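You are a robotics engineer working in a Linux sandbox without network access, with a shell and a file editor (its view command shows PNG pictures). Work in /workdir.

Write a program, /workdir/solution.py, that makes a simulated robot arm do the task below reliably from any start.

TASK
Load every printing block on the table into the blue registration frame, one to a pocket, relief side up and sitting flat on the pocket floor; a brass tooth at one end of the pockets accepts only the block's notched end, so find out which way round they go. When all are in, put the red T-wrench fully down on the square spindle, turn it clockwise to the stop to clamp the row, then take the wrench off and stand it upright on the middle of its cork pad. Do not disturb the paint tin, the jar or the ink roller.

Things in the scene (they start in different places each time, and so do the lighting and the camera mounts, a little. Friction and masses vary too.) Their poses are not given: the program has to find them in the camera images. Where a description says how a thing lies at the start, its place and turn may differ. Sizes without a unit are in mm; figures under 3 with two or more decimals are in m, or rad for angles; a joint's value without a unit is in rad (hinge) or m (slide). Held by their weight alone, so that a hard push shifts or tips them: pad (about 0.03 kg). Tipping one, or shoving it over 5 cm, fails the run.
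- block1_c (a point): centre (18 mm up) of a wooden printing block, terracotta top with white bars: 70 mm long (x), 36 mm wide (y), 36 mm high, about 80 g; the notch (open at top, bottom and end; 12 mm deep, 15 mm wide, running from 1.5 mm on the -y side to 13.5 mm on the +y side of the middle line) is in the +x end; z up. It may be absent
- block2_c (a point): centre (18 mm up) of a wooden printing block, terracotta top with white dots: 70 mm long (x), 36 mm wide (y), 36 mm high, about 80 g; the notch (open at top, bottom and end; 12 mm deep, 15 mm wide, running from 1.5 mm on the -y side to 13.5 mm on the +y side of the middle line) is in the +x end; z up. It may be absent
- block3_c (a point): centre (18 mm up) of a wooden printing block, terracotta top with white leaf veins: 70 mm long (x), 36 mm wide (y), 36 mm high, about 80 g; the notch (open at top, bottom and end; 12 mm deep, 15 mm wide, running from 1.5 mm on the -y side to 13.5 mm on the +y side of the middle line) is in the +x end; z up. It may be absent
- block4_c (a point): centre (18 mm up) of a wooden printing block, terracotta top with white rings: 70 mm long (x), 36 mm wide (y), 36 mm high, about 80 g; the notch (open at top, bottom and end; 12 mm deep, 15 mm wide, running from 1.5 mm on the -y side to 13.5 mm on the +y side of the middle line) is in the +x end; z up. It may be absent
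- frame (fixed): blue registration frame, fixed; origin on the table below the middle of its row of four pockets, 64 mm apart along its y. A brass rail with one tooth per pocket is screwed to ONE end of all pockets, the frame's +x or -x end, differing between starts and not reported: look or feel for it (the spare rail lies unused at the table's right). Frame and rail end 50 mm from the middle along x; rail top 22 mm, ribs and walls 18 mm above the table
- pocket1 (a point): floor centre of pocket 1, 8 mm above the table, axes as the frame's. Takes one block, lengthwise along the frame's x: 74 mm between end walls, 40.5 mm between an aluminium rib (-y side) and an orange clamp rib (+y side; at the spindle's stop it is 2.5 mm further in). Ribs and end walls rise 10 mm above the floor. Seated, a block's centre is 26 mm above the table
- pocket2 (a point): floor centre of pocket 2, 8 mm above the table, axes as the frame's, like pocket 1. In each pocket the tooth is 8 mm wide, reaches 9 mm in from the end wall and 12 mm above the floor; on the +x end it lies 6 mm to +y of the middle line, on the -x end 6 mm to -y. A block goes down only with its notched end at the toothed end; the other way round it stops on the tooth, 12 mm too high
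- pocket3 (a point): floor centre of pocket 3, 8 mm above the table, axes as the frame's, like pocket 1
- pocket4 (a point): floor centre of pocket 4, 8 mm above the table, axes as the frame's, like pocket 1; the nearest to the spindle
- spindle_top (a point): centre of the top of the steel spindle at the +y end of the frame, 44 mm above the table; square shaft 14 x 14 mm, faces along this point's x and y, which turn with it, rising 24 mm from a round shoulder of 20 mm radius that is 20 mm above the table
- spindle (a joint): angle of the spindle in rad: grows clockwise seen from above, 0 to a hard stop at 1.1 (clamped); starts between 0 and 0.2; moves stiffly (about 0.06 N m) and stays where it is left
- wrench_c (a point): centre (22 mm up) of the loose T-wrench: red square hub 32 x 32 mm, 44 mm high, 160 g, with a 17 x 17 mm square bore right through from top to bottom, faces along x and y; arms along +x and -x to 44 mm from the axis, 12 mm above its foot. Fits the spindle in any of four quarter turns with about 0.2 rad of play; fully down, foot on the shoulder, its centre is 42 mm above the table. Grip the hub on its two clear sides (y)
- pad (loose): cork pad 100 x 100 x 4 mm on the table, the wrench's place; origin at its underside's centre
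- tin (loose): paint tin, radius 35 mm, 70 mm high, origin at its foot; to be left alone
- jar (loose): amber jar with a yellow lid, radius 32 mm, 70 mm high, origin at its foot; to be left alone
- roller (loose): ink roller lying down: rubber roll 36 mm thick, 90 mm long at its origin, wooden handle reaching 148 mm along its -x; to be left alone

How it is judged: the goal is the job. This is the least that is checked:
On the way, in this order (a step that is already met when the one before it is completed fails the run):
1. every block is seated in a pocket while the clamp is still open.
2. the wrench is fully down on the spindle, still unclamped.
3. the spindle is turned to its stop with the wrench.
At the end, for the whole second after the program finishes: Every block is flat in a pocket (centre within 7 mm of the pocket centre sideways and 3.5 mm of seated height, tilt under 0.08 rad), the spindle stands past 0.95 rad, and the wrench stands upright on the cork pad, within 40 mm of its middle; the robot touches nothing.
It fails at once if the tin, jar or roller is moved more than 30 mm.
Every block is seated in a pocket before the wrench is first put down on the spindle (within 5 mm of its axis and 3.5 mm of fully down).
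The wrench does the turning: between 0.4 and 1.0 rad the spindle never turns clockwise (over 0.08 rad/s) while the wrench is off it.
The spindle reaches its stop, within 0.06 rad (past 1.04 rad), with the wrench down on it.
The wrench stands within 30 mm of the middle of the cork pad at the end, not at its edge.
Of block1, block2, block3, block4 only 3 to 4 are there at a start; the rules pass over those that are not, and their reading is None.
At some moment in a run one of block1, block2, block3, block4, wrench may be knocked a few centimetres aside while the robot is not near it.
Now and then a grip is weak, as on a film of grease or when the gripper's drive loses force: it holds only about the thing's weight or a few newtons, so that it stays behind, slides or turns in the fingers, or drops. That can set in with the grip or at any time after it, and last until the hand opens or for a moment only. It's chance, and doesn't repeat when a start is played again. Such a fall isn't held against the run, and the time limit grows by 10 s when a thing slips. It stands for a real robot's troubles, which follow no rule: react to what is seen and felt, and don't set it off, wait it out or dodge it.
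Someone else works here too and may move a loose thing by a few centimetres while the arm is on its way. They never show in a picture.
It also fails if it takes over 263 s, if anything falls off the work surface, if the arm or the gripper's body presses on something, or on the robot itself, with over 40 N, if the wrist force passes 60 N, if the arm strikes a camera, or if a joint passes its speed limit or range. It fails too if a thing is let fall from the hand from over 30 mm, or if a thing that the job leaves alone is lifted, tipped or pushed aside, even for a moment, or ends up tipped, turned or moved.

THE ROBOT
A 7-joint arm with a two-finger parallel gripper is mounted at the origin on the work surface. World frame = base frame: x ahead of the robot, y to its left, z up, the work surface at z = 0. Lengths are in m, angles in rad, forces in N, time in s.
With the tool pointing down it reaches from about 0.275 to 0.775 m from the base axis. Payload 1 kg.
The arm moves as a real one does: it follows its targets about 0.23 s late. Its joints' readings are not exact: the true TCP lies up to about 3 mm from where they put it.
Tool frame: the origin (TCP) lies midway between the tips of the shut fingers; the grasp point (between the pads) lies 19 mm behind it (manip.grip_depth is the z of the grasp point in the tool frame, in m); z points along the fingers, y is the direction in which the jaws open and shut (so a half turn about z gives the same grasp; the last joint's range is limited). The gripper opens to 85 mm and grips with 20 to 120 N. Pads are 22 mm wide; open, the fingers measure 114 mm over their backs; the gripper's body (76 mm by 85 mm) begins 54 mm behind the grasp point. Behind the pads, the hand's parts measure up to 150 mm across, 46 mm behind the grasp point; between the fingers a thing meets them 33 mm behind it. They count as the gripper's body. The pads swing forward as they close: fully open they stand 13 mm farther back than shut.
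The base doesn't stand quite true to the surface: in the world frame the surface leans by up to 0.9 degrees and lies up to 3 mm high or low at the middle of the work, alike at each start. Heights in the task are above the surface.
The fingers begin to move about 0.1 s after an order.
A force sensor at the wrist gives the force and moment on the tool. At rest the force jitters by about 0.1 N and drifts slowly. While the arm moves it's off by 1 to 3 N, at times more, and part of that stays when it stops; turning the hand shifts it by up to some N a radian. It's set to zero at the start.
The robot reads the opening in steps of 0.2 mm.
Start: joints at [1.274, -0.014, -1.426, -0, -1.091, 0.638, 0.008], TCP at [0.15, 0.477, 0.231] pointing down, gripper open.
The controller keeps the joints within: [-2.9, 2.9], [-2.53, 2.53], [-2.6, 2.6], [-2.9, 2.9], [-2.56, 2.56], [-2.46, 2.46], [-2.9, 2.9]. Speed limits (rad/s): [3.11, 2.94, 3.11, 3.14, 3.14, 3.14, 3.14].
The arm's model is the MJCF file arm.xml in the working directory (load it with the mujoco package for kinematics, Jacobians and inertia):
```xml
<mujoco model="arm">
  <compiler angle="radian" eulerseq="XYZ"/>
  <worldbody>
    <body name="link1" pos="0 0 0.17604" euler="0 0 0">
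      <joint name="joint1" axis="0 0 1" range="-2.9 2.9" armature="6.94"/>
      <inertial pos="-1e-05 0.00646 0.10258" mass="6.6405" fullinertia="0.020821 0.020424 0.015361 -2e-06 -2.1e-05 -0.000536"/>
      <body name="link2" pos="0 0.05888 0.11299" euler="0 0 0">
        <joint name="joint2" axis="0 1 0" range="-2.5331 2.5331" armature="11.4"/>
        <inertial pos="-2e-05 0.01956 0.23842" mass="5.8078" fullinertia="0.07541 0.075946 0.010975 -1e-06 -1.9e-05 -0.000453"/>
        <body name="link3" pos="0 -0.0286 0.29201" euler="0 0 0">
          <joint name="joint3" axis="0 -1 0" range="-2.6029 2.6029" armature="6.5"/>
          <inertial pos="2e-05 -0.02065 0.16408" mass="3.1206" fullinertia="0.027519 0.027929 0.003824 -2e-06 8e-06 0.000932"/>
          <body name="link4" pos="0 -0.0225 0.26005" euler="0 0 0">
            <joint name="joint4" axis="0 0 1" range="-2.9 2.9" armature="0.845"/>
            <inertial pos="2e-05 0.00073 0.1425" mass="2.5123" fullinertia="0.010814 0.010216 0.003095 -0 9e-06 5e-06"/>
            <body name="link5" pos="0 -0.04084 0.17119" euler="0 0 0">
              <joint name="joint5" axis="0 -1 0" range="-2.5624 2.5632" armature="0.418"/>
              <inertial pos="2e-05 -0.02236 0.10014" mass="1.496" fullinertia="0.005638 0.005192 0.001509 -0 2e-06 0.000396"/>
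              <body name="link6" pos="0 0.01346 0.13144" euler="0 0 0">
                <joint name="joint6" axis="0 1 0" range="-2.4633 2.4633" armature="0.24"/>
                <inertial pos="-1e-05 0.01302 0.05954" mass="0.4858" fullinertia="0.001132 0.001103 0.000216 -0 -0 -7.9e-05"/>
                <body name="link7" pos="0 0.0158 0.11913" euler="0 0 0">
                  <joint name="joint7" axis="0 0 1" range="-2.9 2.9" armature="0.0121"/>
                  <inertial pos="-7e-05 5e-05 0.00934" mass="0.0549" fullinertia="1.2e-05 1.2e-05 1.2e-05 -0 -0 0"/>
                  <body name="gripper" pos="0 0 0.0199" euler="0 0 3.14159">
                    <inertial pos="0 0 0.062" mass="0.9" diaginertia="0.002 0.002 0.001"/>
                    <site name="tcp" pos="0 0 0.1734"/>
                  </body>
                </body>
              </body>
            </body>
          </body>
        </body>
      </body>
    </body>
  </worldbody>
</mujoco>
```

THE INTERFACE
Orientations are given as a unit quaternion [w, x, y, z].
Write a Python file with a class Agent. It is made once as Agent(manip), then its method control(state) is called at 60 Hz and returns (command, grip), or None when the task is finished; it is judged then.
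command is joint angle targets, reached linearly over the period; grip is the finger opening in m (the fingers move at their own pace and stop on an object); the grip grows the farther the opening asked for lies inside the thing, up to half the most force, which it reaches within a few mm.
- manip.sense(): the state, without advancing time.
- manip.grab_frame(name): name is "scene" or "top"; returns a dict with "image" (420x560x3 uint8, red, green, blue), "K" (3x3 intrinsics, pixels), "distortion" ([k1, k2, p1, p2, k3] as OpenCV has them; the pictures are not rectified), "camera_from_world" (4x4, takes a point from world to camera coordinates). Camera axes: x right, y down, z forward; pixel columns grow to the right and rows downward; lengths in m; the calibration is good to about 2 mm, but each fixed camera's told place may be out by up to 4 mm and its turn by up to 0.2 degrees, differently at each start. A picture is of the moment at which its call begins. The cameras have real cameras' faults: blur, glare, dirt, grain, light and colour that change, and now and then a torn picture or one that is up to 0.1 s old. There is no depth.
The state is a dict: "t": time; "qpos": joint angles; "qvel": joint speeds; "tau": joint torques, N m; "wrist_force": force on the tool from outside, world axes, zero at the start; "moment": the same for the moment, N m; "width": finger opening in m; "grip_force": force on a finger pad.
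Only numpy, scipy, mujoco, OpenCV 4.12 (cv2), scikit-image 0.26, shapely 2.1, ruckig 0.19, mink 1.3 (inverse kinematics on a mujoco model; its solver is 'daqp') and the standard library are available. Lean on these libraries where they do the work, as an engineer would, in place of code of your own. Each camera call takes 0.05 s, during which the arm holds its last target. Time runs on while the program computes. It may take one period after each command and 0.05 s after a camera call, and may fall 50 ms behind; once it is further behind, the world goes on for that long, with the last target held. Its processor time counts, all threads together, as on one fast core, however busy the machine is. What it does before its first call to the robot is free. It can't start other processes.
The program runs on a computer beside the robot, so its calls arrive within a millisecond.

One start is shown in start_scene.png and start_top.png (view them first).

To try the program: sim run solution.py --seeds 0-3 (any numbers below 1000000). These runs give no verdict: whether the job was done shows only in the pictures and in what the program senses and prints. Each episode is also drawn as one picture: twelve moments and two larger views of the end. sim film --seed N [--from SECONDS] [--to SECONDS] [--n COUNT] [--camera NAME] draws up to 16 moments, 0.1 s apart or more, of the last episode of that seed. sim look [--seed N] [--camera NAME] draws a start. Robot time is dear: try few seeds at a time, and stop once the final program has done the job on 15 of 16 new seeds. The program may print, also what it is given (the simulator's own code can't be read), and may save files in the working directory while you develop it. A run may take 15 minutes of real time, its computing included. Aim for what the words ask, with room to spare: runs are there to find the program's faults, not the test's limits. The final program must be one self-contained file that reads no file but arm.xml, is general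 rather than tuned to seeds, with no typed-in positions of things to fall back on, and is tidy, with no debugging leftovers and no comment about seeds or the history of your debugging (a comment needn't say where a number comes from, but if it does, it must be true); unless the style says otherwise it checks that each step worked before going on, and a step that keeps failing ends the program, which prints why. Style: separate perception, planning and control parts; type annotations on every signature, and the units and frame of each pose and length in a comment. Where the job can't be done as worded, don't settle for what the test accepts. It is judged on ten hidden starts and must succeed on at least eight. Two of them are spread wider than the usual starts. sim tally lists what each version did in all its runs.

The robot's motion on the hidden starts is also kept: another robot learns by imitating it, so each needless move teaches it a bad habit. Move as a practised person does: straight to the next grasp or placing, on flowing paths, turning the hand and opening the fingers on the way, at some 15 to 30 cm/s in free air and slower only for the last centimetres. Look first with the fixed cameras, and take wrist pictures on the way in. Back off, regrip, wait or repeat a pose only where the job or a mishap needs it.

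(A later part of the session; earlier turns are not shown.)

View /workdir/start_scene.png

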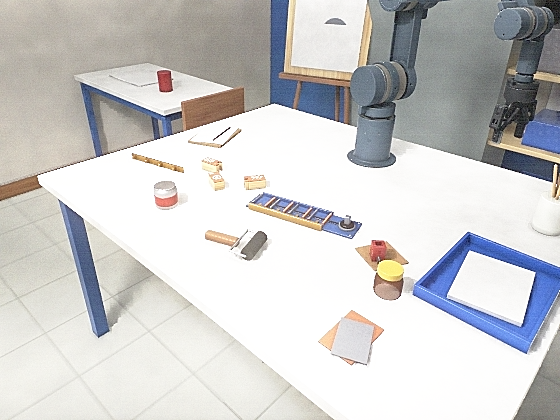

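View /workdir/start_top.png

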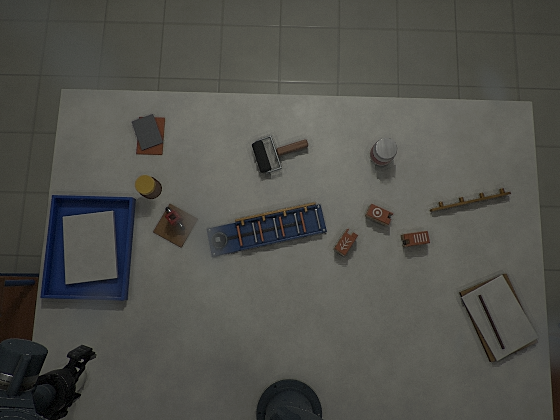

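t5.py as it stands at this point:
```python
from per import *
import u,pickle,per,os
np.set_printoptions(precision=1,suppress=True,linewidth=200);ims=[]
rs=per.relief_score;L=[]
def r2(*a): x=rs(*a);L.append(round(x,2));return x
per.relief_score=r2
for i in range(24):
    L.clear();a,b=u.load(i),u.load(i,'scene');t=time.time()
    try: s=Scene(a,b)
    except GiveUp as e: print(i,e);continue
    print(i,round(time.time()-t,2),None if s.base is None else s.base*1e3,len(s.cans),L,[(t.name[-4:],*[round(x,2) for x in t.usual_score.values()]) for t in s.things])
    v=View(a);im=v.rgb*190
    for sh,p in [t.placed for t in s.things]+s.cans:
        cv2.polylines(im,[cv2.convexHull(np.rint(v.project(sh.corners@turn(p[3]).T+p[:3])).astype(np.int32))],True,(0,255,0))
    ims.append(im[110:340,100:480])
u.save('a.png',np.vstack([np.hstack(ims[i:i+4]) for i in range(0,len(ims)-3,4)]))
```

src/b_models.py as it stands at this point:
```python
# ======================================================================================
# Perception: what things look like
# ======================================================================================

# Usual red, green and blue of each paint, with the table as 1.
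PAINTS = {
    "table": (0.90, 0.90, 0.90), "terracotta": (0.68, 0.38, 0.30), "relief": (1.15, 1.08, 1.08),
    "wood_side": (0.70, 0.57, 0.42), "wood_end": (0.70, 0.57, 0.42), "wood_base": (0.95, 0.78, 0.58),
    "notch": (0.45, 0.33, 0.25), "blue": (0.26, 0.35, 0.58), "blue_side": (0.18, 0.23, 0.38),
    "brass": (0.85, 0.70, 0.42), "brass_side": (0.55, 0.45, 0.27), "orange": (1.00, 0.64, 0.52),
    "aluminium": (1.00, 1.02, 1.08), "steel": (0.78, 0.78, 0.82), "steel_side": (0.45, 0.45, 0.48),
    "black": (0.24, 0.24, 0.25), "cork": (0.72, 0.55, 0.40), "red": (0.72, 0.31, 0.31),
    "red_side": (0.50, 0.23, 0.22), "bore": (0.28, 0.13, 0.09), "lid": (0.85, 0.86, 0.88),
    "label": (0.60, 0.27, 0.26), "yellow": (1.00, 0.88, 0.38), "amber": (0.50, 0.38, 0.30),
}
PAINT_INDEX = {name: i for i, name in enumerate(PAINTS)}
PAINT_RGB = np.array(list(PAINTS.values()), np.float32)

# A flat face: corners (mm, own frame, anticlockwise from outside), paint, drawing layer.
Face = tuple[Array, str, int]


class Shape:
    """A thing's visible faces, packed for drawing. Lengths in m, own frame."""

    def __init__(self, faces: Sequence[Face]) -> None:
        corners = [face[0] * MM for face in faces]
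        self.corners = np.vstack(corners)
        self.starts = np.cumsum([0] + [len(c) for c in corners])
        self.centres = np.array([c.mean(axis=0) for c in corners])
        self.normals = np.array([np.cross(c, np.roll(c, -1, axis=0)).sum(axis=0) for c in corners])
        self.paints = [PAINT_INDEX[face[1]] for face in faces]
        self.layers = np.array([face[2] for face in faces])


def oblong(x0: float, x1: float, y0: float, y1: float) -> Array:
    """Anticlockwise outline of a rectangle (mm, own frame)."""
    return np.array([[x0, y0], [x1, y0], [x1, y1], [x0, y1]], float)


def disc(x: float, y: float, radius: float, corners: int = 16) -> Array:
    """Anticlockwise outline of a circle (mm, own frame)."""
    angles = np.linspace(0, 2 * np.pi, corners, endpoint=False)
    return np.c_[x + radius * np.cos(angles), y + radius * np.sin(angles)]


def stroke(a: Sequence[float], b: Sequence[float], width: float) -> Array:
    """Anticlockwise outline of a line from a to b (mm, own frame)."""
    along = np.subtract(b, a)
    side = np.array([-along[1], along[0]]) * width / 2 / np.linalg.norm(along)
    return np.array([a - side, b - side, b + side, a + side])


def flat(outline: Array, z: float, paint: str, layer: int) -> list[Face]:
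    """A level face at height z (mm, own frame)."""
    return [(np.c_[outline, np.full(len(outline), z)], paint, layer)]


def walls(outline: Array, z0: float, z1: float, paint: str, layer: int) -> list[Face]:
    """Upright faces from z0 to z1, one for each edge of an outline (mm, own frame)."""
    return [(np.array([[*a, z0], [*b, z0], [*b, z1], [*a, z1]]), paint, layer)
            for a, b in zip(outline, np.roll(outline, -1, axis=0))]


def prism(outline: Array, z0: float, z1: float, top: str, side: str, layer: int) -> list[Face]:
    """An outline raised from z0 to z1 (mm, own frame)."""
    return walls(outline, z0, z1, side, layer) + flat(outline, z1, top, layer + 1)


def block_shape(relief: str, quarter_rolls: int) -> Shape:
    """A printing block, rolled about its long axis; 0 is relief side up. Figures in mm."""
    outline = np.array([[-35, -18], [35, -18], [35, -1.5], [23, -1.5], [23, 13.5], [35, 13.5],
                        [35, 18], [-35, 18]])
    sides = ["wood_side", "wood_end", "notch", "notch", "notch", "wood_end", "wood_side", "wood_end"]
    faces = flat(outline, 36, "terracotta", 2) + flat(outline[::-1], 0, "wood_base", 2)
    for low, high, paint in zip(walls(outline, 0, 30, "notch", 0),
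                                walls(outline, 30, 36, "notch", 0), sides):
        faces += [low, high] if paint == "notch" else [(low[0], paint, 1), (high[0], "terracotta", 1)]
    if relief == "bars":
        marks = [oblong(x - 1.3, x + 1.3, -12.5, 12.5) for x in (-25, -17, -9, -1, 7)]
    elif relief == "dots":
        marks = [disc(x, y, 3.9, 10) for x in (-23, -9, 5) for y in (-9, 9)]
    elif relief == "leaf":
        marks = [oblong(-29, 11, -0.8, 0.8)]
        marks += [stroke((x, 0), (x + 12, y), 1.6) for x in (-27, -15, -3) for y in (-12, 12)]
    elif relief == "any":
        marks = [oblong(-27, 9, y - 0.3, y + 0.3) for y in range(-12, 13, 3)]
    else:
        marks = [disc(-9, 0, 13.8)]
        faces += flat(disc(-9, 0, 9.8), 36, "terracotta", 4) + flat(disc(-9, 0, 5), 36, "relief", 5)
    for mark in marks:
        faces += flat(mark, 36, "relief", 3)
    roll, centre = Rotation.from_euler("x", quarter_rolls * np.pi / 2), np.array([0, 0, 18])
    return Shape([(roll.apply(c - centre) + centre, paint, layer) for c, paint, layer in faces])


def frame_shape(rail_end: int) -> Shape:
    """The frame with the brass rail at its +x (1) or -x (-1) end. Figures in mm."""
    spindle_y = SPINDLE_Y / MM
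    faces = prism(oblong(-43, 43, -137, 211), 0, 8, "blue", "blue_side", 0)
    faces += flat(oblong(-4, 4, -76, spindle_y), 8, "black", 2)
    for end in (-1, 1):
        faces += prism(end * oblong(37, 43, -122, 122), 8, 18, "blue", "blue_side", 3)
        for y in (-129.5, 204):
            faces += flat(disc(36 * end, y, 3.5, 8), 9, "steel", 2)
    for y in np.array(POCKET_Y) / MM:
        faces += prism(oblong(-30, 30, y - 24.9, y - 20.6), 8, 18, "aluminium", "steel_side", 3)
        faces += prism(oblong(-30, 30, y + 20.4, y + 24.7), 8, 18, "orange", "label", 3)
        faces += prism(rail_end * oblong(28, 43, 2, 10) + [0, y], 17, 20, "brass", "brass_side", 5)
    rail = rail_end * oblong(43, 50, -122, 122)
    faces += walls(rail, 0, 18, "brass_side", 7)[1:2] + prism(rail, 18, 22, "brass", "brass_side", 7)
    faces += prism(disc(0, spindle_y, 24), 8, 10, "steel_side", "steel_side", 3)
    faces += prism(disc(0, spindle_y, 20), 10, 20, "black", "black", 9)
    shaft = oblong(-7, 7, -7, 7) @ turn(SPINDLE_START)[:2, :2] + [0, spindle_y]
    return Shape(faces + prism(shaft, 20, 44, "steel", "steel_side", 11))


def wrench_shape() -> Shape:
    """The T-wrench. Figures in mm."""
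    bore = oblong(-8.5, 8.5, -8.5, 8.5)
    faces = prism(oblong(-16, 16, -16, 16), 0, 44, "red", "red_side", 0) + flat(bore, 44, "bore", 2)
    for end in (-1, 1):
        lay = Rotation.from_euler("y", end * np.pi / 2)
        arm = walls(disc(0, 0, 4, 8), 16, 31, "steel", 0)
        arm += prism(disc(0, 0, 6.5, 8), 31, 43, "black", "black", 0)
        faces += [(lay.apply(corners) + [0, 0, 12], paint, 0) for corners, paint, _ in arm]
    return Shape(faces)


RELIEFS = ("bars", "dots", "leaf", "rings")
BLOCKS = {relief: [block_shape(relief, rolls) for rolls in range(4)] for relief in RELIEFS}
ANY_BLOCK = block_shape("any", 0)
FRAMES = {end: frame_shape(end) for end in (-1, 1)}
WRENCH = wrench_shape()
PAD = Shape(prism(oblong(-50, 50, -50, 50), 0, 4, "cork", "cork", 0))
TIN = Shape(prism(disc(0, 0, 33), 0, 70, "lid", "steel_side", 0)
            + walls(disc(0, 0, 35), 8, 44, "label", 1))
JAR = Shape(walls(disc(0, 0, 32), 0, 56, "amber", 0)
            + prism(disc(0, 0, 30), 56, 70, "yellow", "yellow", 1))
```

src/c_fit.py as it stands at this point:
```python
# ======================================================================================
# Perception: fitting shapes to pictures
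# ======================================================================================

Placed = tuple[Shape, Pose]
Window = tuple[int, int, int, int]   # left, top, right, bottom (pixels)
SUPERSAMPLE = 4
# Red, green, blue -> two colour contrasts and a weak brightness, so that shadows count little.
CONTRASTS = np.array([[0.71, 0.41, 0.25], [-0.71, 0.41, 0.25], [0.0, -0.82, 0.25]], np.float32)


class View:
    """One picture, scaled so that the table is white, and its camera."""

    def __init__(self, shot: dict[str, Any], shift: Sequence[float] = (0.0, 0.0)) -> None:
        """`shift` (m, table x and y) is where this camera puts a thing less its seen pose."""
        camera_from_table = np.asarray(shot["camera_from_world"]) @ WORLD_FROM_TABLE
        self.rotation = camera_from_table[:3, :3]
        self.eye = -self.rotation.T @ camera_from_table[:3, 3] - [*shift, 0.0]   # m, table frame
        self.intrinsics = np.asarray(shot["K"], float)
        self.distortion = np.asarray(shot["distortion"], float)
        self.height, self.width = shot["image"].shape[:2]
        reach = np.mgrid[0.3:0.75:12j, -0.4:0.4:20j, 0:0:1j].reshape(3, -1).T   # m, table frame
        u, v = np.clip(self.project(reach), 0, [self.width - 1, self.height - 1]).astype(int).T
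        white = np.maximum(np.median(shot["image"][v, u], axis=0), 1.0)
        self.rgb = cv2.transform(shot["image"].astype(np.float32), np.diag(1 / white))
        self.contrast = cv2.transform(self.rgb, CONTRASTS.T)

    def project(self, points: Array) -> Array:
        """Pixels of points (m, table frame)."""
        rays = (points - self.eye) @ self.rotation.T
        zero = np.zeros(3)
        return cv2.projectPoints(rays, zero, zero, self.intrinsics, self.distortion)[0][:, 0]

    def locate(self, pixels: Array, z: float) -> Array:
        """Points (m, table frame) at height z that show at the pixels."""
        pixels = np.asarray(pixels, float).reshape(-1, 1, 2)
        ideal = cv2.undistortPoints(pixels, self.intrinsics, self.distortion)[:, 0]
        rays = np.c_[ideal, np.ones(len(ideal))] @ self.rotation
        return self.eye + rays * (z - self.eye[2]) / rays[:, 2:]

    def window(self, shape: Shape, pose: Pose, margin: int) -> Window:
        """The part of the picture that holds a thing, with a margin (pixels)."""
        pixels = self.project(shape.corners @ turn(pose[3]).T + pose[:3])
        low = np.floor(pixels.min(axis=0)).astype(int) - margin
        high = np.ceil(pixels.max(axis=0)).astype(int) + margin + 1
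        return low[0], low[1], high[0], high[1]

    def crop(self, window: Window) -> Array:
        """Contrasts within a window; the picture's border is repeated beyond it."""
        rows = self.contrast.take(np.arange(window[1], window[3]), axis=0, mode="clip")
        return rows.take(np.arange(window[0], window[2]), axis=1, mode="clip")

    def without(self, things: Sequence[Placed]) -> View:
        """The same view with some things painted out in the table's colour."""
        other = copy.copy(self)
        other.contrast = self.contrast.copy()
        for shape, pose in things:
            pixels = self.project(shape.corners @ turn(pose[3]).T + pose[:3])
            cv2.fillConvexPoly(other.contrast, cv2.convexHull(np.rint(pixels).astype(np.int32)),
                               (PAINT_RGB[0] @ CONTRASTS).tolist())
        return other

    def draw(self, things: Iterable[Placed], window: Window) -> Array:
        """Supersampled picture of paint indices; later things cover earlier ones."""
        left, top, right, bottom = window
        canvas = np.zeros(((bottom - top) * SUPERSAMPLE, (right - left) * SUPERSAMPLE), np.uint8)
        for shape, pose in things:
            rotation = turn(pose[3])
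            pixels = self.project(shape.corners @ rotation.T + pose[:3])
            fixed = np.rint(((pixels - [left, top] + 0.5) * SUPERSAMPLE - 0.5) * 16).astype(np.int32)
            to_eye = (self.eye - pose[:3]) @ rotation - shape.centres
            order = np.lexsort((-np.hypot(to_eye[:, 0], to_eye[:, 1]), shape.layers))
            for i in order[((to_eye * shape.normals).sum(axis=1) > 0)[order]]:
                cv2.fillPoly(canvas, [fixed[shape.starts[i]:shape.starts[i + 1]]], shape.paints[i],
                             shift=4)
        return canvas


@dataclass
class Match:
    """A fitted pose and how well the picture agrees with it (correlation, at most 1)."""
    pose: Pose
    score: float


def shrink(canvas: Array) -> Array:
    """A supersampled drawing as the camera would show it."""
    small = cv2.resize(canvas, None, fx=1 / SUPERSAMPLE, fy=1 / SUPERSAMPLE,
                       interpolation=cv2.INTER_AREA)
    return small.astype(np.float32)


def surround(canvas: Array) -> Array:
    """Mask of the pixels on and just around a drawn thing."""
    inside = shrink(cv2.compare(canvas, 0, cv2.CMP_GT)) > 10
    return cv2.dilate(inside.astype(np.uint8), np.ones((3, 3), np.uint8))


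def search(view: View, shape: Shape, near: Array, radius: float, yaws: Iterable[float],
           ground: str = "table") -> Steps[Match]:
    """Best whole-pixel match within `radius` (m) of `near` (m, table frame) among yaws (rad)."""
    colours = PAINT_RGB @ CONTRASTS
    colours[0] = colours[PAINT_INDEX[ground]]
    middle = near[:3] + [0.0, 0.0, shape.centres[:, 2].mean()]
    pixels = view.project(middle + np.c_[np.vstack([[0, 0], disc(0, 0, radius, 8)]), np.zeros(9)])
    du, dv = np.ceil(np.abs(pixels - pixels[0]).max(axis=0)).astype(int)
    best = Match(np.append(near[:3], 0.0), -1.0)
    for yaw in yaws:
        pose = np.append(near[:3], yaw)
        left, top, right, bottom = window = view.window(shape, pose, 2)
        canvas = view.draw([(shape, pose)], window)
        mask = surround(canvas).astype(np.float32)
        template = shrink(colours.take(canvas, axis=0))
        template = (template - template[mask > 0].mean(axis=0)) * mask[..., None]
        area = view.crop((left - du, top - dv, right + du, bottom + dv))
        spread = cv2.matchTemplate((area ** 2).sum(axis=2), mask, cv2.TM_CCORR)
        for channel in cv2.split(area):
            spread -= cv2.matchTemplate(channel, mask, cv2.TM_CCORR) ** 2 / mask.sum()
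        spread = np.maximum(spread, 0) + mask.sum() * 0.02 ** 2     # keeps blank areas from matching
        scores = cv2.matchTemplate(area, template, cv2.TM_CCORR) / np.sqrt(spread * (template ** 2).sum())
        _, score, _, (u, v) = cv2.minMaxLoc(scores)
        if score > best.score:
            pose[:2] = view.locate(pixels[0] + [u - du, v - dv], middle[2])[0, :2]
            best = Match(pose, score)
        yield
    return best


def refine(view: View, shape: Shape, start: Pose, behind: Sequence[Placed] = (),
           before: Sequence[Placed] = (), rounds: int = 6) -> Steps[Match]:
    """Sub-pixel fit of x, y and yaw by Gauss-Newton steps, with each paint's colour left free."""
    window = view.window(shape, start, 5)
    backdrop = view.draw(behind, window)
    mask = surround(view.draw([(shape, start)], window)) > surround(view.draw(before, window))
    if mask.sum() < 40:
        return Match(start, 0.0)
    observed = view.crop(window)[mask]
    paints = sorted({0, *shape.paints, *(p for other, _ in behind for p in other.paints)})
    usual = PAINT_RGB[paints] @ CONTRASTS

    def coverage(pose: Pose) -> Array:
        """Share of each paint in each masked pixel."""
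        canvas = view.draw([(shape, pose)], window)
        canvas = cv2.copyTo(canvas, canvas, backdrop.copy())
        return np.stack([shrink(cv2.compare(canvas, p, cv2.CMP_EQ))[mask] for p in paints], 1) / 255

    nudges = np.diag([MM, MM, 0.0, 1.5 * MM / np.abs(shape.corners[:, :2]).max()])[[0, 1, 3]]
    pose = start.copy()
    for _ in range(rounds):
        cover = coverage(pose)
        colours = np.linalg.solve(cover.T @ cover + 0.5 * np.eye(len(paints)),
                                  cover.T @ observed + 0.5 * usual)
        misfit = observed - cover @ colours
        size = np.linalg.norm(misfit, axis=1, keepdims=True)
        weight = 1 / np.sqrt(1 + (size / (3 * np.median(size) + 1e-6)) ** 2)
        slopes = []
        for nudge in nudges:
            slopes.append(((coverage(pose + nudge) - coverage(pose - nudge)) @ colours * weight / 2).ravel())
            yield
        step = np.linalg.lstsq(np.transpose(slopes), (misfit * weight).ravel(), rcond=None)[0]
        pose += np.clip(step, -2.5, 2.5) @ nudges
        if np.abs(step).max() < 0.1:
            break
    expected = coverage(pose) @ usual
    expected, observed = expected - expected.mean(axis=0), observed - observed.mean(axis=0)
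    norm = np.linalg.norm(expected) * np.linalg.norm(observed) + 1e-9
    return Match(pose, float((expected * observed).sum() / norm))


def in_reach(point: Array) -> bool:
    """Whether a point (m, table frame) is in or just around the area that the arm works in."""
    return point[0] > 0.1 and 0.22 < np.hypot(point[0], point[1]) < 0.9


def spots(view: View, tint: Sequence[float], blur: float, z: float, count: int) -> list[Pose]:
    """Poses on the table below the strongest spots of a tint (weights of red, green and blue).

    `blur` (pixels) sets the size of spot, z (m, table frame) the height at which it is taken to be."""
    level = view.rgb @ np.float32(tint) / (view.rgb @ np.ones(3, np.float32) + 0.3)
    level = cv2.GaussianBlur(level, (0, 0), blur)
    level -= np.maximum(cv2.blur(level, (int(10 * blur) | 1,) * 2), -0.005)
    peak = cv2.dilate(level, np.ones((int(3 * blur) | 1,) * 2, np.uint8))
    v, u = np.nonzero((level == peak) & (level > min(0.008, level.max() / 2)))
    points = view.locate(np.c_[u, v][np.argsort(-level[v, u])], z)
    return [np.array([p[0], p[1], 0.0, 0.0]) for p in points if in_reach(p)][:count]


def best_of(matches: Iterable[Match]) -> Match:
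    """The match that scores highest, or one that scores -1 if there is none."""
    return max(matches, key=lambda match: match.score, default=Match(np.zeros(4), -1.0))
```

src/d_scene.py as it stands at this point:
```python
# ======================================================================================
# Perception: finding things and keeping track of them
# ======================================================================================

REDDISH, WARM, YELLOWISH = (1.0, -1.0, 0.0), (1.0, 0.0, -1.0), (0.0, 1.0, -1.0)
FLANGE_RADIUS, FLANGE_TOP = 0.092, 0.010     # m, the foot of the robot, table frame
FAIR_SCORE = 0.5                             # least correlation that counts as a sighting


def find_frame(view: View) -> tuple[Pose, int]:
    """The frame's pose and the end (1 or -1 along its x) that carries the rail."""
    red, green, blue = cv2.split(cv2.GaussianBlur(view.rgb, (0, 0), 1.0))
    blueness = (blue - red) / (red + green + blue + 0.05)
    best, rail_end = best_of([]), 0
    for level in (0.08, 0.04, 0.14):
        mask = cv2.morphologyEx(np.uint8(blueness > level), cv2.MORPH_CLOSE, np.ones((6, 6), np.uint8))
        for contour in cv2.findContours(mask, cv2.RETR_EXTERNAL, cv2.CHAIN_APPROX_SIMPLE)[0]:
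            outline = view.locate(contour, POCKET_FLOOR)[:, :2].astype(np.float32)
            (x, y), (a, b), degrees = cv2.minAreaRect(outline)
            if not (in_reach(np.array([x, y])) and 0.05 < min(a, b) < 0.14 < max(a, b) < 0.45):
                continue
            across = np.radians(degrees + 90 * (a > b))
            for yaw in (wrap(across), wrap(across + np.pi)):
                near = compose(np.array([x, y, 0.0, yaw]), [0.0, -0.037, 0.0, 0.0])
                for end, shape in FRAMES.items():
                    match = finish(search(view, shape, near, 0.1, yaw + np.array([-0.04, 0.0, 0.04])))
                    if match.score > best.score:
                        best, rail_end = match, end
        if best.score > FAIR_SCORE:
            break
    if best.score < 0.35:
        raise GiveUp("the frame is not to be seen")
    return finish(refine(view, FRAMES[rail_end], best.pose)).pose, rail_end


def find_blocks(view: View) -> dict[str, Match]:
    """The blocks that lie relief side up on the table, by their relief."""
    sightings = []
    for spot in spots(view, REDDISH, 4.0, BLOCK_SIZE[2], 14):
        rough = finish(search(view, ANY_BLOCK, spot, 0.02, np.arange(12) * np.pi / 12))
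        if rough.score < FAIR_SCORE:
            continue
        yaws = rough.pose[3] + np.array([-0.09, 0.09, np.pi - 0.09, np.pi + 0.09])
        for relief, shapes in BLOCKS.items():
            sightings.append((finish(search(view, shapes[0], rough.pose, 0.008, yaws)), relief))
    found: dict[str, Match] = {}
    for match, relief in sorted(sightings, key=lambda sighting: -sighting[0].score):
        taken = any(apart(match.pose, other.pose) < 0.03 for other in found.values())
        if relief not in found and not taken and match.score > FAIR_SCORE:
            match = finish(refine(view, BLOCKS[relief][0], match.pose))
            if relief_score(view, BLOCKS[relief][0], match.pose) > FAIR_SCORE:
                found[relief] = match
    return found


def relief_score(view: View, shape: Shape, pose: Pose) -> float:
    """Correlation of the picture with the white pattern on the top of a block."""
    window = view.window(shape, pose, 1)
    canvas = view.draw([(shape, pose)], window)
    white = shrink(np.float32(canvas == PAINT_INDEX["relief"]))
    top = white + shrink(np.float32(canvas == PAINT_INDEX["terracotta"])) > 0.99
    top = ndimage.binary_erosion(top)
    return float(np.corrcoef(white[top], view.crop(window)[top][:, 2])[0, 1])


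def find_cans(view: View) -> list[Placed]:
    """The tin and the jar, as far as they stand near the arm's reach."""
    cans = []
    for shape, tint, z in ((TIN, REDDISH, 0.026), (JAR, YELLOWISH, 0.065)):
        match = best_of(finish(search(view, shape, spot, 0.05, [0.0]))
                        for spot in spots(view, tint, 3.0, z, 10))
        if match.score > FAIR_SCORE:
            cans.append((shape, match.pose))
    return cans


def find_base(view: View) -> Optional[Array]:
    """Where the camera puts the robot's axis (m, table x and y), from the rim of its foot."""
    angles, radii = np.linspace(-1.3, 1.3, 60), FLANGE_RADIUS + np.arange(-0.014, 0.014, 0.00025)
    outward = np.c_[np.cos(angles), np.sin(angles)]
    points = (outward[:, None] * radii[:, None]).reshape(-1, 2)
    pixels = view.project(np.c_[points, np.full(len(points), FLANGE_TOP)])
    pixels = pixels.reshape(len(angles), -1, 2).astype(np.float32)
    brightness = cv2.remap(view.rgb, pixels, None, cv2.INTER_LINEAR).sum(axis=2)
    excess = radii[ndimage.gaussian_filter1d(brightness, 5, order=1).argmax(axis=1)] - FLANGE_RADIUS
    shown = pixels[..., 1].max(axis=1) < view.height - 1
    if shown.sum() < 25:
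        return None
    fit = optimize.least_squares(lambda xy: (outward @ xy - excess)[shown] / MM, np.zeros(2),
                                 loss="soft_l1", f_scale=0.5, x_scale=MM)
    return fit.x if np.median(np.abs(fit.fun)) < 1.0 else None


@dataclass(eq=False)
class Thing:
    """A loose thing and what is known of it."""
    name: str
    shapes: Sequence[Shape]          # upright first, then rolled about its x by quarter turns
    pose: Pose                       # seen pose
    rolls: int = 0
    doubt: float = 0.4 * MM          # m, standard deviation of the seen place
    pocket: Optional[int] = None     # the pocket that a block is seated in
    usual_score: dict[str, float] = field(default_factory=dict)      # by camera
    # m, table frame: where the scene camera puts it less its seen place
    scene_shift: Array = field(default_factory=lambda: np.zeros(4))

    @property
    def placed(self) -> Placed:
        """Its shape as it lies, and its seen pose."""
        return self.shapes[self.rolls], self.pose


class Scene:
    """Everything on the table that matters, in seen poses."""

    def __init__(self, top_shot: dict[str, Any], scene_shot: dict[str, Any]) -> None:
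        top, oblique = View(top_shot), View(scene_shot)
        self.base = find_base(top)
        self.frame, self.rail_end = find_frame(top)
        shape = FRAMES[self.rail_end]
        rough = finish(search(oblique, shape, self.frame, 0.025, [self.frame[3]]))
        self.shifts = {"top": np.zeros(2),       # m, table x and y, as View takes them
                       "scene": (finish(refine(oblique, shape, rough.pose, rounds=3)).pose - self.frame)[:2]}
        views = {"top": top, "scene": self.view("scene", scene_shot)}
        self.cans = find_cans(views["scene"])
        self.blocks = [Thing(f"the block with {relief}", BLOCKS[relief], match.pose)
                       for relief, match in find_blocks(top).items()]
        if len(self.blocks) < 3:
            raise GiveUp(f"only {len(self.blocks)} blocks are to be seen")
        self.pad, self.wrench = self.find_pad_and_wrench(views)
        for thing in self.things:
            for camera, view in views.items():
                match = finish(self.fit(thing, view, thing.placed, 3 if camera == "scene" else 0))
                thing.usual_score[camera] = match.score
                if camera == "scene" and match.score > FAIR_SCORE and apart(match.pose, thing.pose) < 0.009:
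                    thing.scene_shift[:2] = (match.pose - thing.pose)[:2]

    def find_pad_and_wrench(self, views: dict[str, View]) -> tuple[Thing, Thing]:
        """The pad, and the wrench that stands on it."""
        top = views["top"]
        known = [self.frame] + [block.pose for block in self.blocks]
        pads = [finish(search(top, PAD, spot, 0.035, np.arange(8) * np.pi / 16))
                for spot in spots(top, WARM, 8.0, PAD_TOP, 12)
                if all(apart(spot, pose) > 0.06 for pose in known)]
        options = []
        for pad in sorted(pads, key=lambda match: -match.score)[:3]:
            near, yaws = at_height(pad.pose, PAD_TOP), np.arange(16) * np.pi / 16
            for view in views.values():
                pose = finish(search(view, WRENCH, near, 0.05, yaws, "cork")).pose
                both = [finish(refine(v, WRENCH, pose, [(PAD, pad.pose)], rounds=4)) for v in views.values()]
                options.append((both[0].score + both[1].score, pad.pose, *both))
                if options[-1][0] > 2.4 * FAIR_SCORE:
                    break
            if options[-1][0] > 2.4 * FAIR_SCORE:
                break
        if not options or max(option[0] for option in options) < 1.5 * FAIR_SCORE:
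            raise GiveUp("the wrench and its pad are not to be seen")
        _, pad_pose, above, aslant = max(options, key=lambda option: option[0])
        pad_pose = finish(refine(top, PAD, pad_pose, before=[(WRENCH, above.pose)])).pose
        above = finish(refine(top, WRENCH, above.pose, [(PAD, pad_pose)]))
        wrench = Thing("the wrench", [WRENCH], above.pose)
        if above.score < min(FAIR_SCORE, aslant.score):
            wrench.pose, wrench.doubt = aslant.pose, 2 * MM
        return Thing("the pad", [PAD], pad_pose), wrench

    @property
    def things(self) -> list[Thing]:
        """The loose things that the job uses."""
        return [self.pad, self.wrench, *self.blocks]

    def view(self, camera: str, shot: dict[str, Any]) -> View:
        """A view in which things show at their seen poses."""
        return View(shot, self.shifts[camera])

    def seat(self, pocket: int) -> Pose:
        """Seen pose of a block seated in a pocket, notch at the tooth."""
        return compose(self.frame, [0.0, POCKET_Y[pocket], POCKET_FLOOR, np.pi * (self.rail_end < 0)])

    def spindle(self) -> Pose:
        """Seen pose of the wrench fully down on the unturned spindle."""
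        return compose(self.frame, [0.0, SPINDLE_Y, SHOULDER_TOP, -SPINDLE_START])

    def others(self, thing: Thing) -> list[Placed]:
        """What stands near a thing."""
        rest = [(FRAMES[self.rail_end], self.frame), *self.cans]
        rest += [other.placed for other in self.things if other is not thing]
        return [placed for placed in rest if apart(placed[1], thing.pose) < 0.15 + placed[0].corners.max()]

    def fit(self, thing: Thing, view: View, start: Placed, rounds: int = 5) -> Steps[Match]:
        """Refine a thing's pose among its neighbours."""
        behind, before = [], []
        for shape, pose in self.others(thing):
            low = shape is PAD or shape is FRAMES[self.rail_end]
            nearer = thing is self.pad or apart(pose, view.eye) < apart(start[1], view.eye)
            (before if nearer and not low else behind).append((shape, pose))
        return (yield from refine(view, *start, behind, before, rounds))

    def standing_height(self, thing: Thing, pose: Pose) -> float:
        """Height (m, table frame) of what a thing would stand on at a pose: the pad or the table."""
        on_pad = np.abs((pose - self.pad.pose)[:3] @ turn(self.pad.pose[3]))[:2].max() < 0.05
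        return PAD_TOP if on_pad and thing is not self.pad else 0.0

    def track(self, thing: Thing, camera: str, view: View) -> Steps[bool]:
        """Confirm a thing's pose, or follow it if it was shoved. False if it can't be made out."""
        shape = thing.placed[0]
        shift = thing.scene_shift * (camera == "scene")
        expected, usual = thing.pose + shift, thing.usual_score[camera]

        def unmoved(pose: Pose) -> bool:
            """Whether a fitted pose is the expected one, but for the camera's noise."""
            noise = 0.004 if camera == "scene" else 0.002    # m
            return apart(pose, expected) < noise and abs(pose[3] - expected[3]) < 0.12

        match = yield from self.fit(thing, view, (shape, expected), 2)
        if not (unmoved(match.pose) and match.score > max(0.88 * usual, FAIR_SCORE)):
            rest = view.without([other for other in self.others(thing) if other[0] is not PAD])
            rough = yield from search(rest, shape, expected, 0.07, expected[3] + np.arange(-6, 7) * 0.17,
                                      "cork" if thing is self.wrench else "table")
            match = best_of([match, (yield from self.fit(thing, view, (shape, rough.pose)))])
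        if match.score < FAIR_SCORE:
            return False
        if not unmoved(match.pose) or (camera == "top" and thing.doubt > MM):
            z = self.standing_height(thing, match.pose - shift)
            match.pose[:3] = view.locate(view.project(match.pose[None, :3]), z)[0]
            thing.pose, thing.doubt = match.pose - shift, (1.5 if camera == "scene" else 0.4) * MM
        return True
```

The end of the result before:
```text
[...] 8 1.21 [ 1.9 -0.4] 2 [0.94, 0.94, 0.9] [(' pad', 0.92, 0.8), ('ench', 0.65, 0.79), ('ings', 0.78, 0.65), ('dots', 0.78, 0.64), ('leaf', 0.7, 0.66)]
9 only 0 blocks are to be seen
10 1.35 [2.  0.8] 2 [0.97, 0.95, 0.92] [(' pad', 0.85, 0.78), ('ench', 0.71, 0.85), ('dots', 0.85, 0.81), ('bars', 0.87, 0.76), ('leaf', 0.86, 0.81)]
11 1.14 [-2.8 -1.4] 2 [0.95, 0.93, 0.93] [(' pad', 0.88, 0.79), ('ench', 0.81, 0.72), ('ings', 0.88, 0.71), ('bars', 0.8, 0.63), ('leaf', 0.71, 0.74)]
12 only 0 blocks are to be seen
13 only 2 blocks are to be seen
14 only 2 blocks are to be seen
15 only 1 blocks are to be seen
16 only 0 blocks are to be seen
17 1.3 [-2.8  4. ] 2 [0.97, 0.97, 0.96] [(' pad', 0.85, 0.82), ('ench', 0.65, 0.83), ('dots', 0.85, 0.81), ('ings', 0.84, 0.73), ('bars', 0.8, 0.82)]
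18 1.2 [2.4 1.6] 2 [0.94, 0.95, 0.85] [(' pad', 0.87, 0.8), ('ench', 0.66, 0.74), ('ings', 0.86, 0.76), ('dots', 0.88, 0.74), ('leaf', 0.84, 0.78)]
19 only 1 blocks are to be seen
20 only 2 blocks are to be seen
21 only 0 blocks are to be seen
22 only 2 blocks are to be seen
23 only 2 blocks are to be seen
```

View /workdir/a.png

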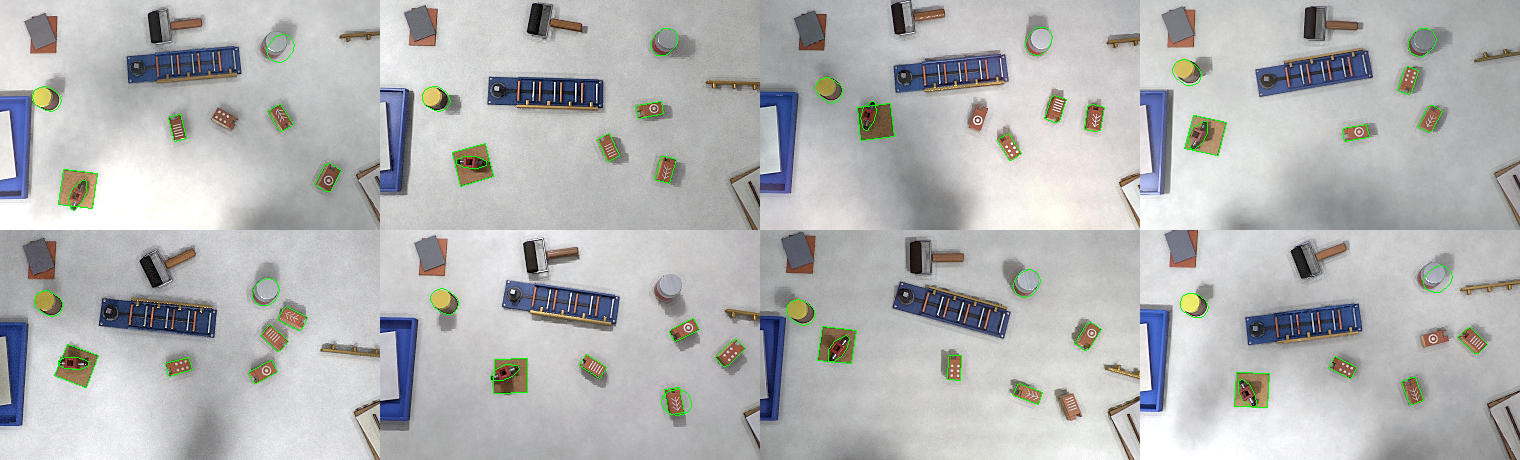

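```bash
cd /workdir; export OMP_NUM_THREADS=1
cat > ed.py <<'E'
def ed(f,*pairs):
    f='src/'+f;s=open(f).read()
    for a,b in zip(pairs[::2],pairs[1::2]):
        if isinstance(a,tuple):
            i=s.index(a[0]);j=s.index(a[1],i+1) if a[1] else len(s);s=s[:i]+b+s[j:]
        else:
            assert s.count(a)==1,(s.count(a),a);s=s.replace(a,b)
    open(f,'w').write(s)
E
python - <<'E'
from ed import ed
ed('b_models.py',('    if relief == "bars"','        marks = [oblong(x - 1.3'),'    marks = []\n    if relief == "bars":\n',('    elif relief == "any"','        marks = [disc(-9'),'    elif relief == "rings":\n','block_shape("any", 0)','block_shape("plain", 0)',
'"lid": (0.85, 0.86, 0.88)','"lid": (0.68, 0.68, 0.70)','prism(disc(0, 0, 33), 0, 70, "lid", "steel_side", 0)','walls(disc(0, 0, 35), 0, 60, "lid", 0) + prism(disc(0, 0, 31), 60, 70, "steel", "lid", 2)')
ed('c_fit.py','''ground: str = "table") -> Steps[Match]:
    """Best whole-pixel match within `radius` (m) of `near` (m, table frame) among yaws (rad)."""
    colours = PAINT_RGB @ CONTRASTS
''','''ground: str = "table", brightness: float = 1.0) -> Steps[Match]:
    """Best whole-pixel match within `radius` (m) of `near` (m, table frame) among yaws (rad).

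    `ground` is the paint around the thing; `brightness` weighs light and dark against colour."""
    weights = np.float32([1.0, 1.0, brightness])
    colours = PAINT_RGB @ CONTRASTS * weights
''','bottom + dv))\n','bottom + dv)) * weights\n','0.02 ** 2 ','0.012 ** 2')
ed('d_scene.py','''np.pi / 12))
        if rough.score < FAIR_SCORE:''','''np.pi / 12, brightness=0.2))
        if rough.score < 0.4:''',
('def find_cans','def find_base'),'''def find_cans(top: View, oblique: View) -> list[Placed]:
    """The tin and the jar, as far as they stand near the arm's reach."""
    cans = []
    for shape, tint, z in ((TIN, REDDISH, 0.026), (JAR, YELLOWISH, 0.065)):
        matches = []
        for spot in spots(oblique, tint, 3.0, z, 10):
            aslant = finish(search(oblique, shape, spot, 0.05, [0.0]))
            above = finish(search(top, shape, aslant.pose, 0.012, [0.0], brightness=0.5))
            matches.append(Match(above.pose, aslant.score + above.score / 2))
        match = best_of(matches)
        if match.score > FAIR_SCORE:
            cans.append((shape, finish(refine(oblique, shape, match.pose, rounds=4)).pose))
    return cans


''','''        self.cans = find_cans(views["scene"])\n''','','''        for thing in self.things:
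            for camera''','''        known = [thing.placed for thing in self.things]
        self.cans = find_cans(top.without(known), views["scene"].without(known))
        for thing in self.things:
            for camera''')
E
cat src/[abcd]_*.py > per.py; python t5.py
```

View /workdir/a.png

```text
0 1.88 [5.  2.2] 2 [0.97, 0.95, 0.93, 0.9] [(' pad', 0.78, 0.82), ('ench', 0.44, 0.71), ('dots', 0.9, 0.78), ('ings', 0.86, 0.74), ('bars', 0.81, 0.76), ('leaf', 0.84, 0.73)]
1 1.59 [-1.4  6.6] 2 [0.96, 0.95, 0.93, 0.95] [(' pad', 0.88, 0.81), ('ench', 0.74, 0.76), ('ings', 0.88, 0.8), ('bars', 0.84, 0.76), ('leaf', 0.82, 0.72), ('dots', 0.81, 0.8)]
2 1.46 [6.  0.4] 2 [0.92, 0.89, 0.94] [(' pad', 0.89, 0.89), ('ench', 0.69, 0.77), ('bars', 0.82, 0.82), ('leaf', 0.77, 0.77), ('ings', 0.82, 0.83)]
3 1.45 [ 1.3 -2.2] 2 [0.96, 0.97, 0.95, 0.9] [(' pad', 0.9, 0.9), ('ench', 0.67, 0.82), ('ings', 0.76, 0.8), ('dots', 0.75, 0.74), ('bars', 0.78, 0.66), ('leaf', 0.77, 0.81)]
4 1.57 [-1.4  1. ] 2 [0.92, 0.95, 0.9, 0.96] [(' pad', 0.93, 0.78), ('ench', 0.79, 0.62), ('bars', 0.84, 0.79), ('ings', 0.8, 0.67), ('leaf', 0.84, 0.82), ('dots', 0.78, 0.8)]
5 1.5 [0.7 2. ] 2 [0.95, 0.97, 0.9] [(' pad', 0.87, 0.86), ('ench', 0.63, 0.75), ('ings', 0.89, 0.8), ('dots', 0.8, 0.8), ('leaf', 0.78, 0.79)]
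6 1.52 [-0.1 -2.6] 2 [0.93, 0.94, 0.95, 0.86] [(' pad', 0.87, 0.76), ('ench', 0.73, 0.7), ('bars', 0.82, 0.73), ('dots', 0.83, 0.7), ('ings', 0.81, 0.75), ('leaf', 0.73, 0.85)]
7 1.5 [-0.2 -2.5] 2 [0.91, 0.96, 0.96, 0.94] [(' pad', 0.83, 0.85), ('ench', 0.78, 0.71), ('leaf', 0.84, 0.82), ('dots', 0.81, 0.77), ('ings', 0.77, 0.82), ('bars', 0.74, 0.84)]
8 1.44 [ 1.9 -0.4] 2 [0.95, 0.91, 0.94, 0.91] [(' pad', 0.92, 0.81), ('ench', 0.65, 0.79), ('ings', 0.78, 0.64), ('bars', 0.76, 0.73), ('dots', 0.78, 0.64), ('leaf', 0.7, 0.66)]
9 1.47 [6.4 2.5] 2 [0.95, 0.94, 0.97] [(' pad', 0.85, 0.78), ('ench', 0.74, 0.8), ('ings', 0.83, 0.76), ('bars', 0.73, 0.7), ('dots', 0.76, 0.77)]
10 1.48 [2.  0.8] 2 [0.97, 0.95, 0.92, 0.95] [(' pad', 0.85, 0.78), ('ench', 0.71, 0.85), ('dots', 0.85, 0.8), ('bars', 0.87, 0.77), ('leaf', 0.86, 0.81), ('ings', 0.86, 0.74)]
11 1.46 [-2.8 -1.4] 2 [0.95, 0.92, 0.92] [(' pad', 0.88, 0.79), ('ench', 0.81, 0.72), ('ings', 0.88, 0.7), ('bars', 0.79, 0.63), ('leaf', 0.71, 0.73)]
12 1.5 [2.5 4.1] 2 [0.89, 0.94, 0.95] [(' pad', 0.85, 0.79), ('ench', 0.78, 0.76), ('leaf', 0.62, 0.79), ('bars', 0.65, 0.71), ('dots', 0.63, 0.69)]
13 1.51 [3.4 0.8] 2 [0.95, 0.96, 0.94, 0.88] [(' pad', 0.88, 0.84), ('ench', 0.7, 0.77), ('ings', 0.85, 0.77), ('dots', 0.82, 0.8), ('bars', 0.8, 0.8), ('leaf', 0.85, 0.55)]
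14 1.51 [-1.6  2.2] 2 [0.96, 0.94, 0.97, 0.84] [(' pad', 0.87, 0.8), ('ench', 0.75, 0.75), ('ings', 0.8, 0.8), ('bars', 0.78, 0.8), ('dots', 0.77, 0.79), ('leaf', 0.74, 0.8)]
15 1.42 [0.2 2.2] 2 [0.96, 0.92, 0.84] [(' pad', 0.93, 0.8), ('ench', 0.7, 0.78), ('ings', 0.75, 0.78), ('bars', 0.65, 0.79), ('leaf', 0.64, 0.77)]
16 1.38 [-0.6 -2.1] 2 [0.96, 0.9, 0.91] [(' pad', 0.91, 0.79), ('ench', 0.69, 0.77), ('dots', 0.73, 0.67), ('leaf', 0.73, 0.63), ('bars', 0.69, 0.72)]
17 1.43 [-2.8  4. ] 2 [0.97, 0.97, 0.96] [(' pad', 0.85, 0.82), ('ench', 0.65, 0.83), ('dots', 0.85, 0.82), ('ings', 0.84, 0.74), ('bars', 0.8, 0.82)]
18 1.43 [2.4 1.6] 2 [0.94, 0.95, 0.85, 0.92] [(' pad', 0.87, 0.8), ('ench', 0.66, 0.74), ('ings', 0.85, 0.76), ('dots', 0.88, 0.74), ('leaf', 0.85, 0.78), ('bars', 0.79, 0.72)]
19 1.47 [4.8 3. ] 2 [0.97, 0.97, 0.8, 0.89] [(' pad', 0.89, 0.81), ('ench', 0.69, 0.83), ('dots', 0.83, 0.74), ('ings', 0.69, 0.67), ('leaf', 0.65, 0.71), ('bars', 0.67, 0.73)]
20 1.46 None 2 [0.9, 0.96, 0.9, 0.96] [(' pad', 0.89, 0.83), ('ench', 0.73, 0.77), ('leaf', 0.81, 0.68), ('ings', 0.85, 0.69), ('bars', 0.72, 0.7), ('dots', 0.72, 0.7)]
21 1.7 [3.7 5.1] 2 [0.97, 0.96, 0.94] [(' pad', 0.83, 0.87), ('ench', 0.64, 0.78), ('dots', 0.86, 0.84), ('ings', 0.81, 0.84), ('bars', 0.86, 0.84)]
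22 1.6 [-0.2 -0.4] 2 [0.96, 0.91, 0.91, 0.97] [(' pad', 0.82, 0.9), ('ench', 0.64, 0.82), ('ings', 0.88, 0.81), ('leaf', 0.79, 0.87), ('bars', 0.84, 0.82), ('dots', 0.81, 0.84)]
23 1.56 [ 1.1 -1.2] 2 [0.97, 0.77, 0.92, 0.2] [(' pad', 0.88, 0.8), ('ench', 0.74, 0.76), ('dots', 0.81, 0.79), ('leaf', 0.78, 0.76), ('bars', 0.68, 0.75)]
```

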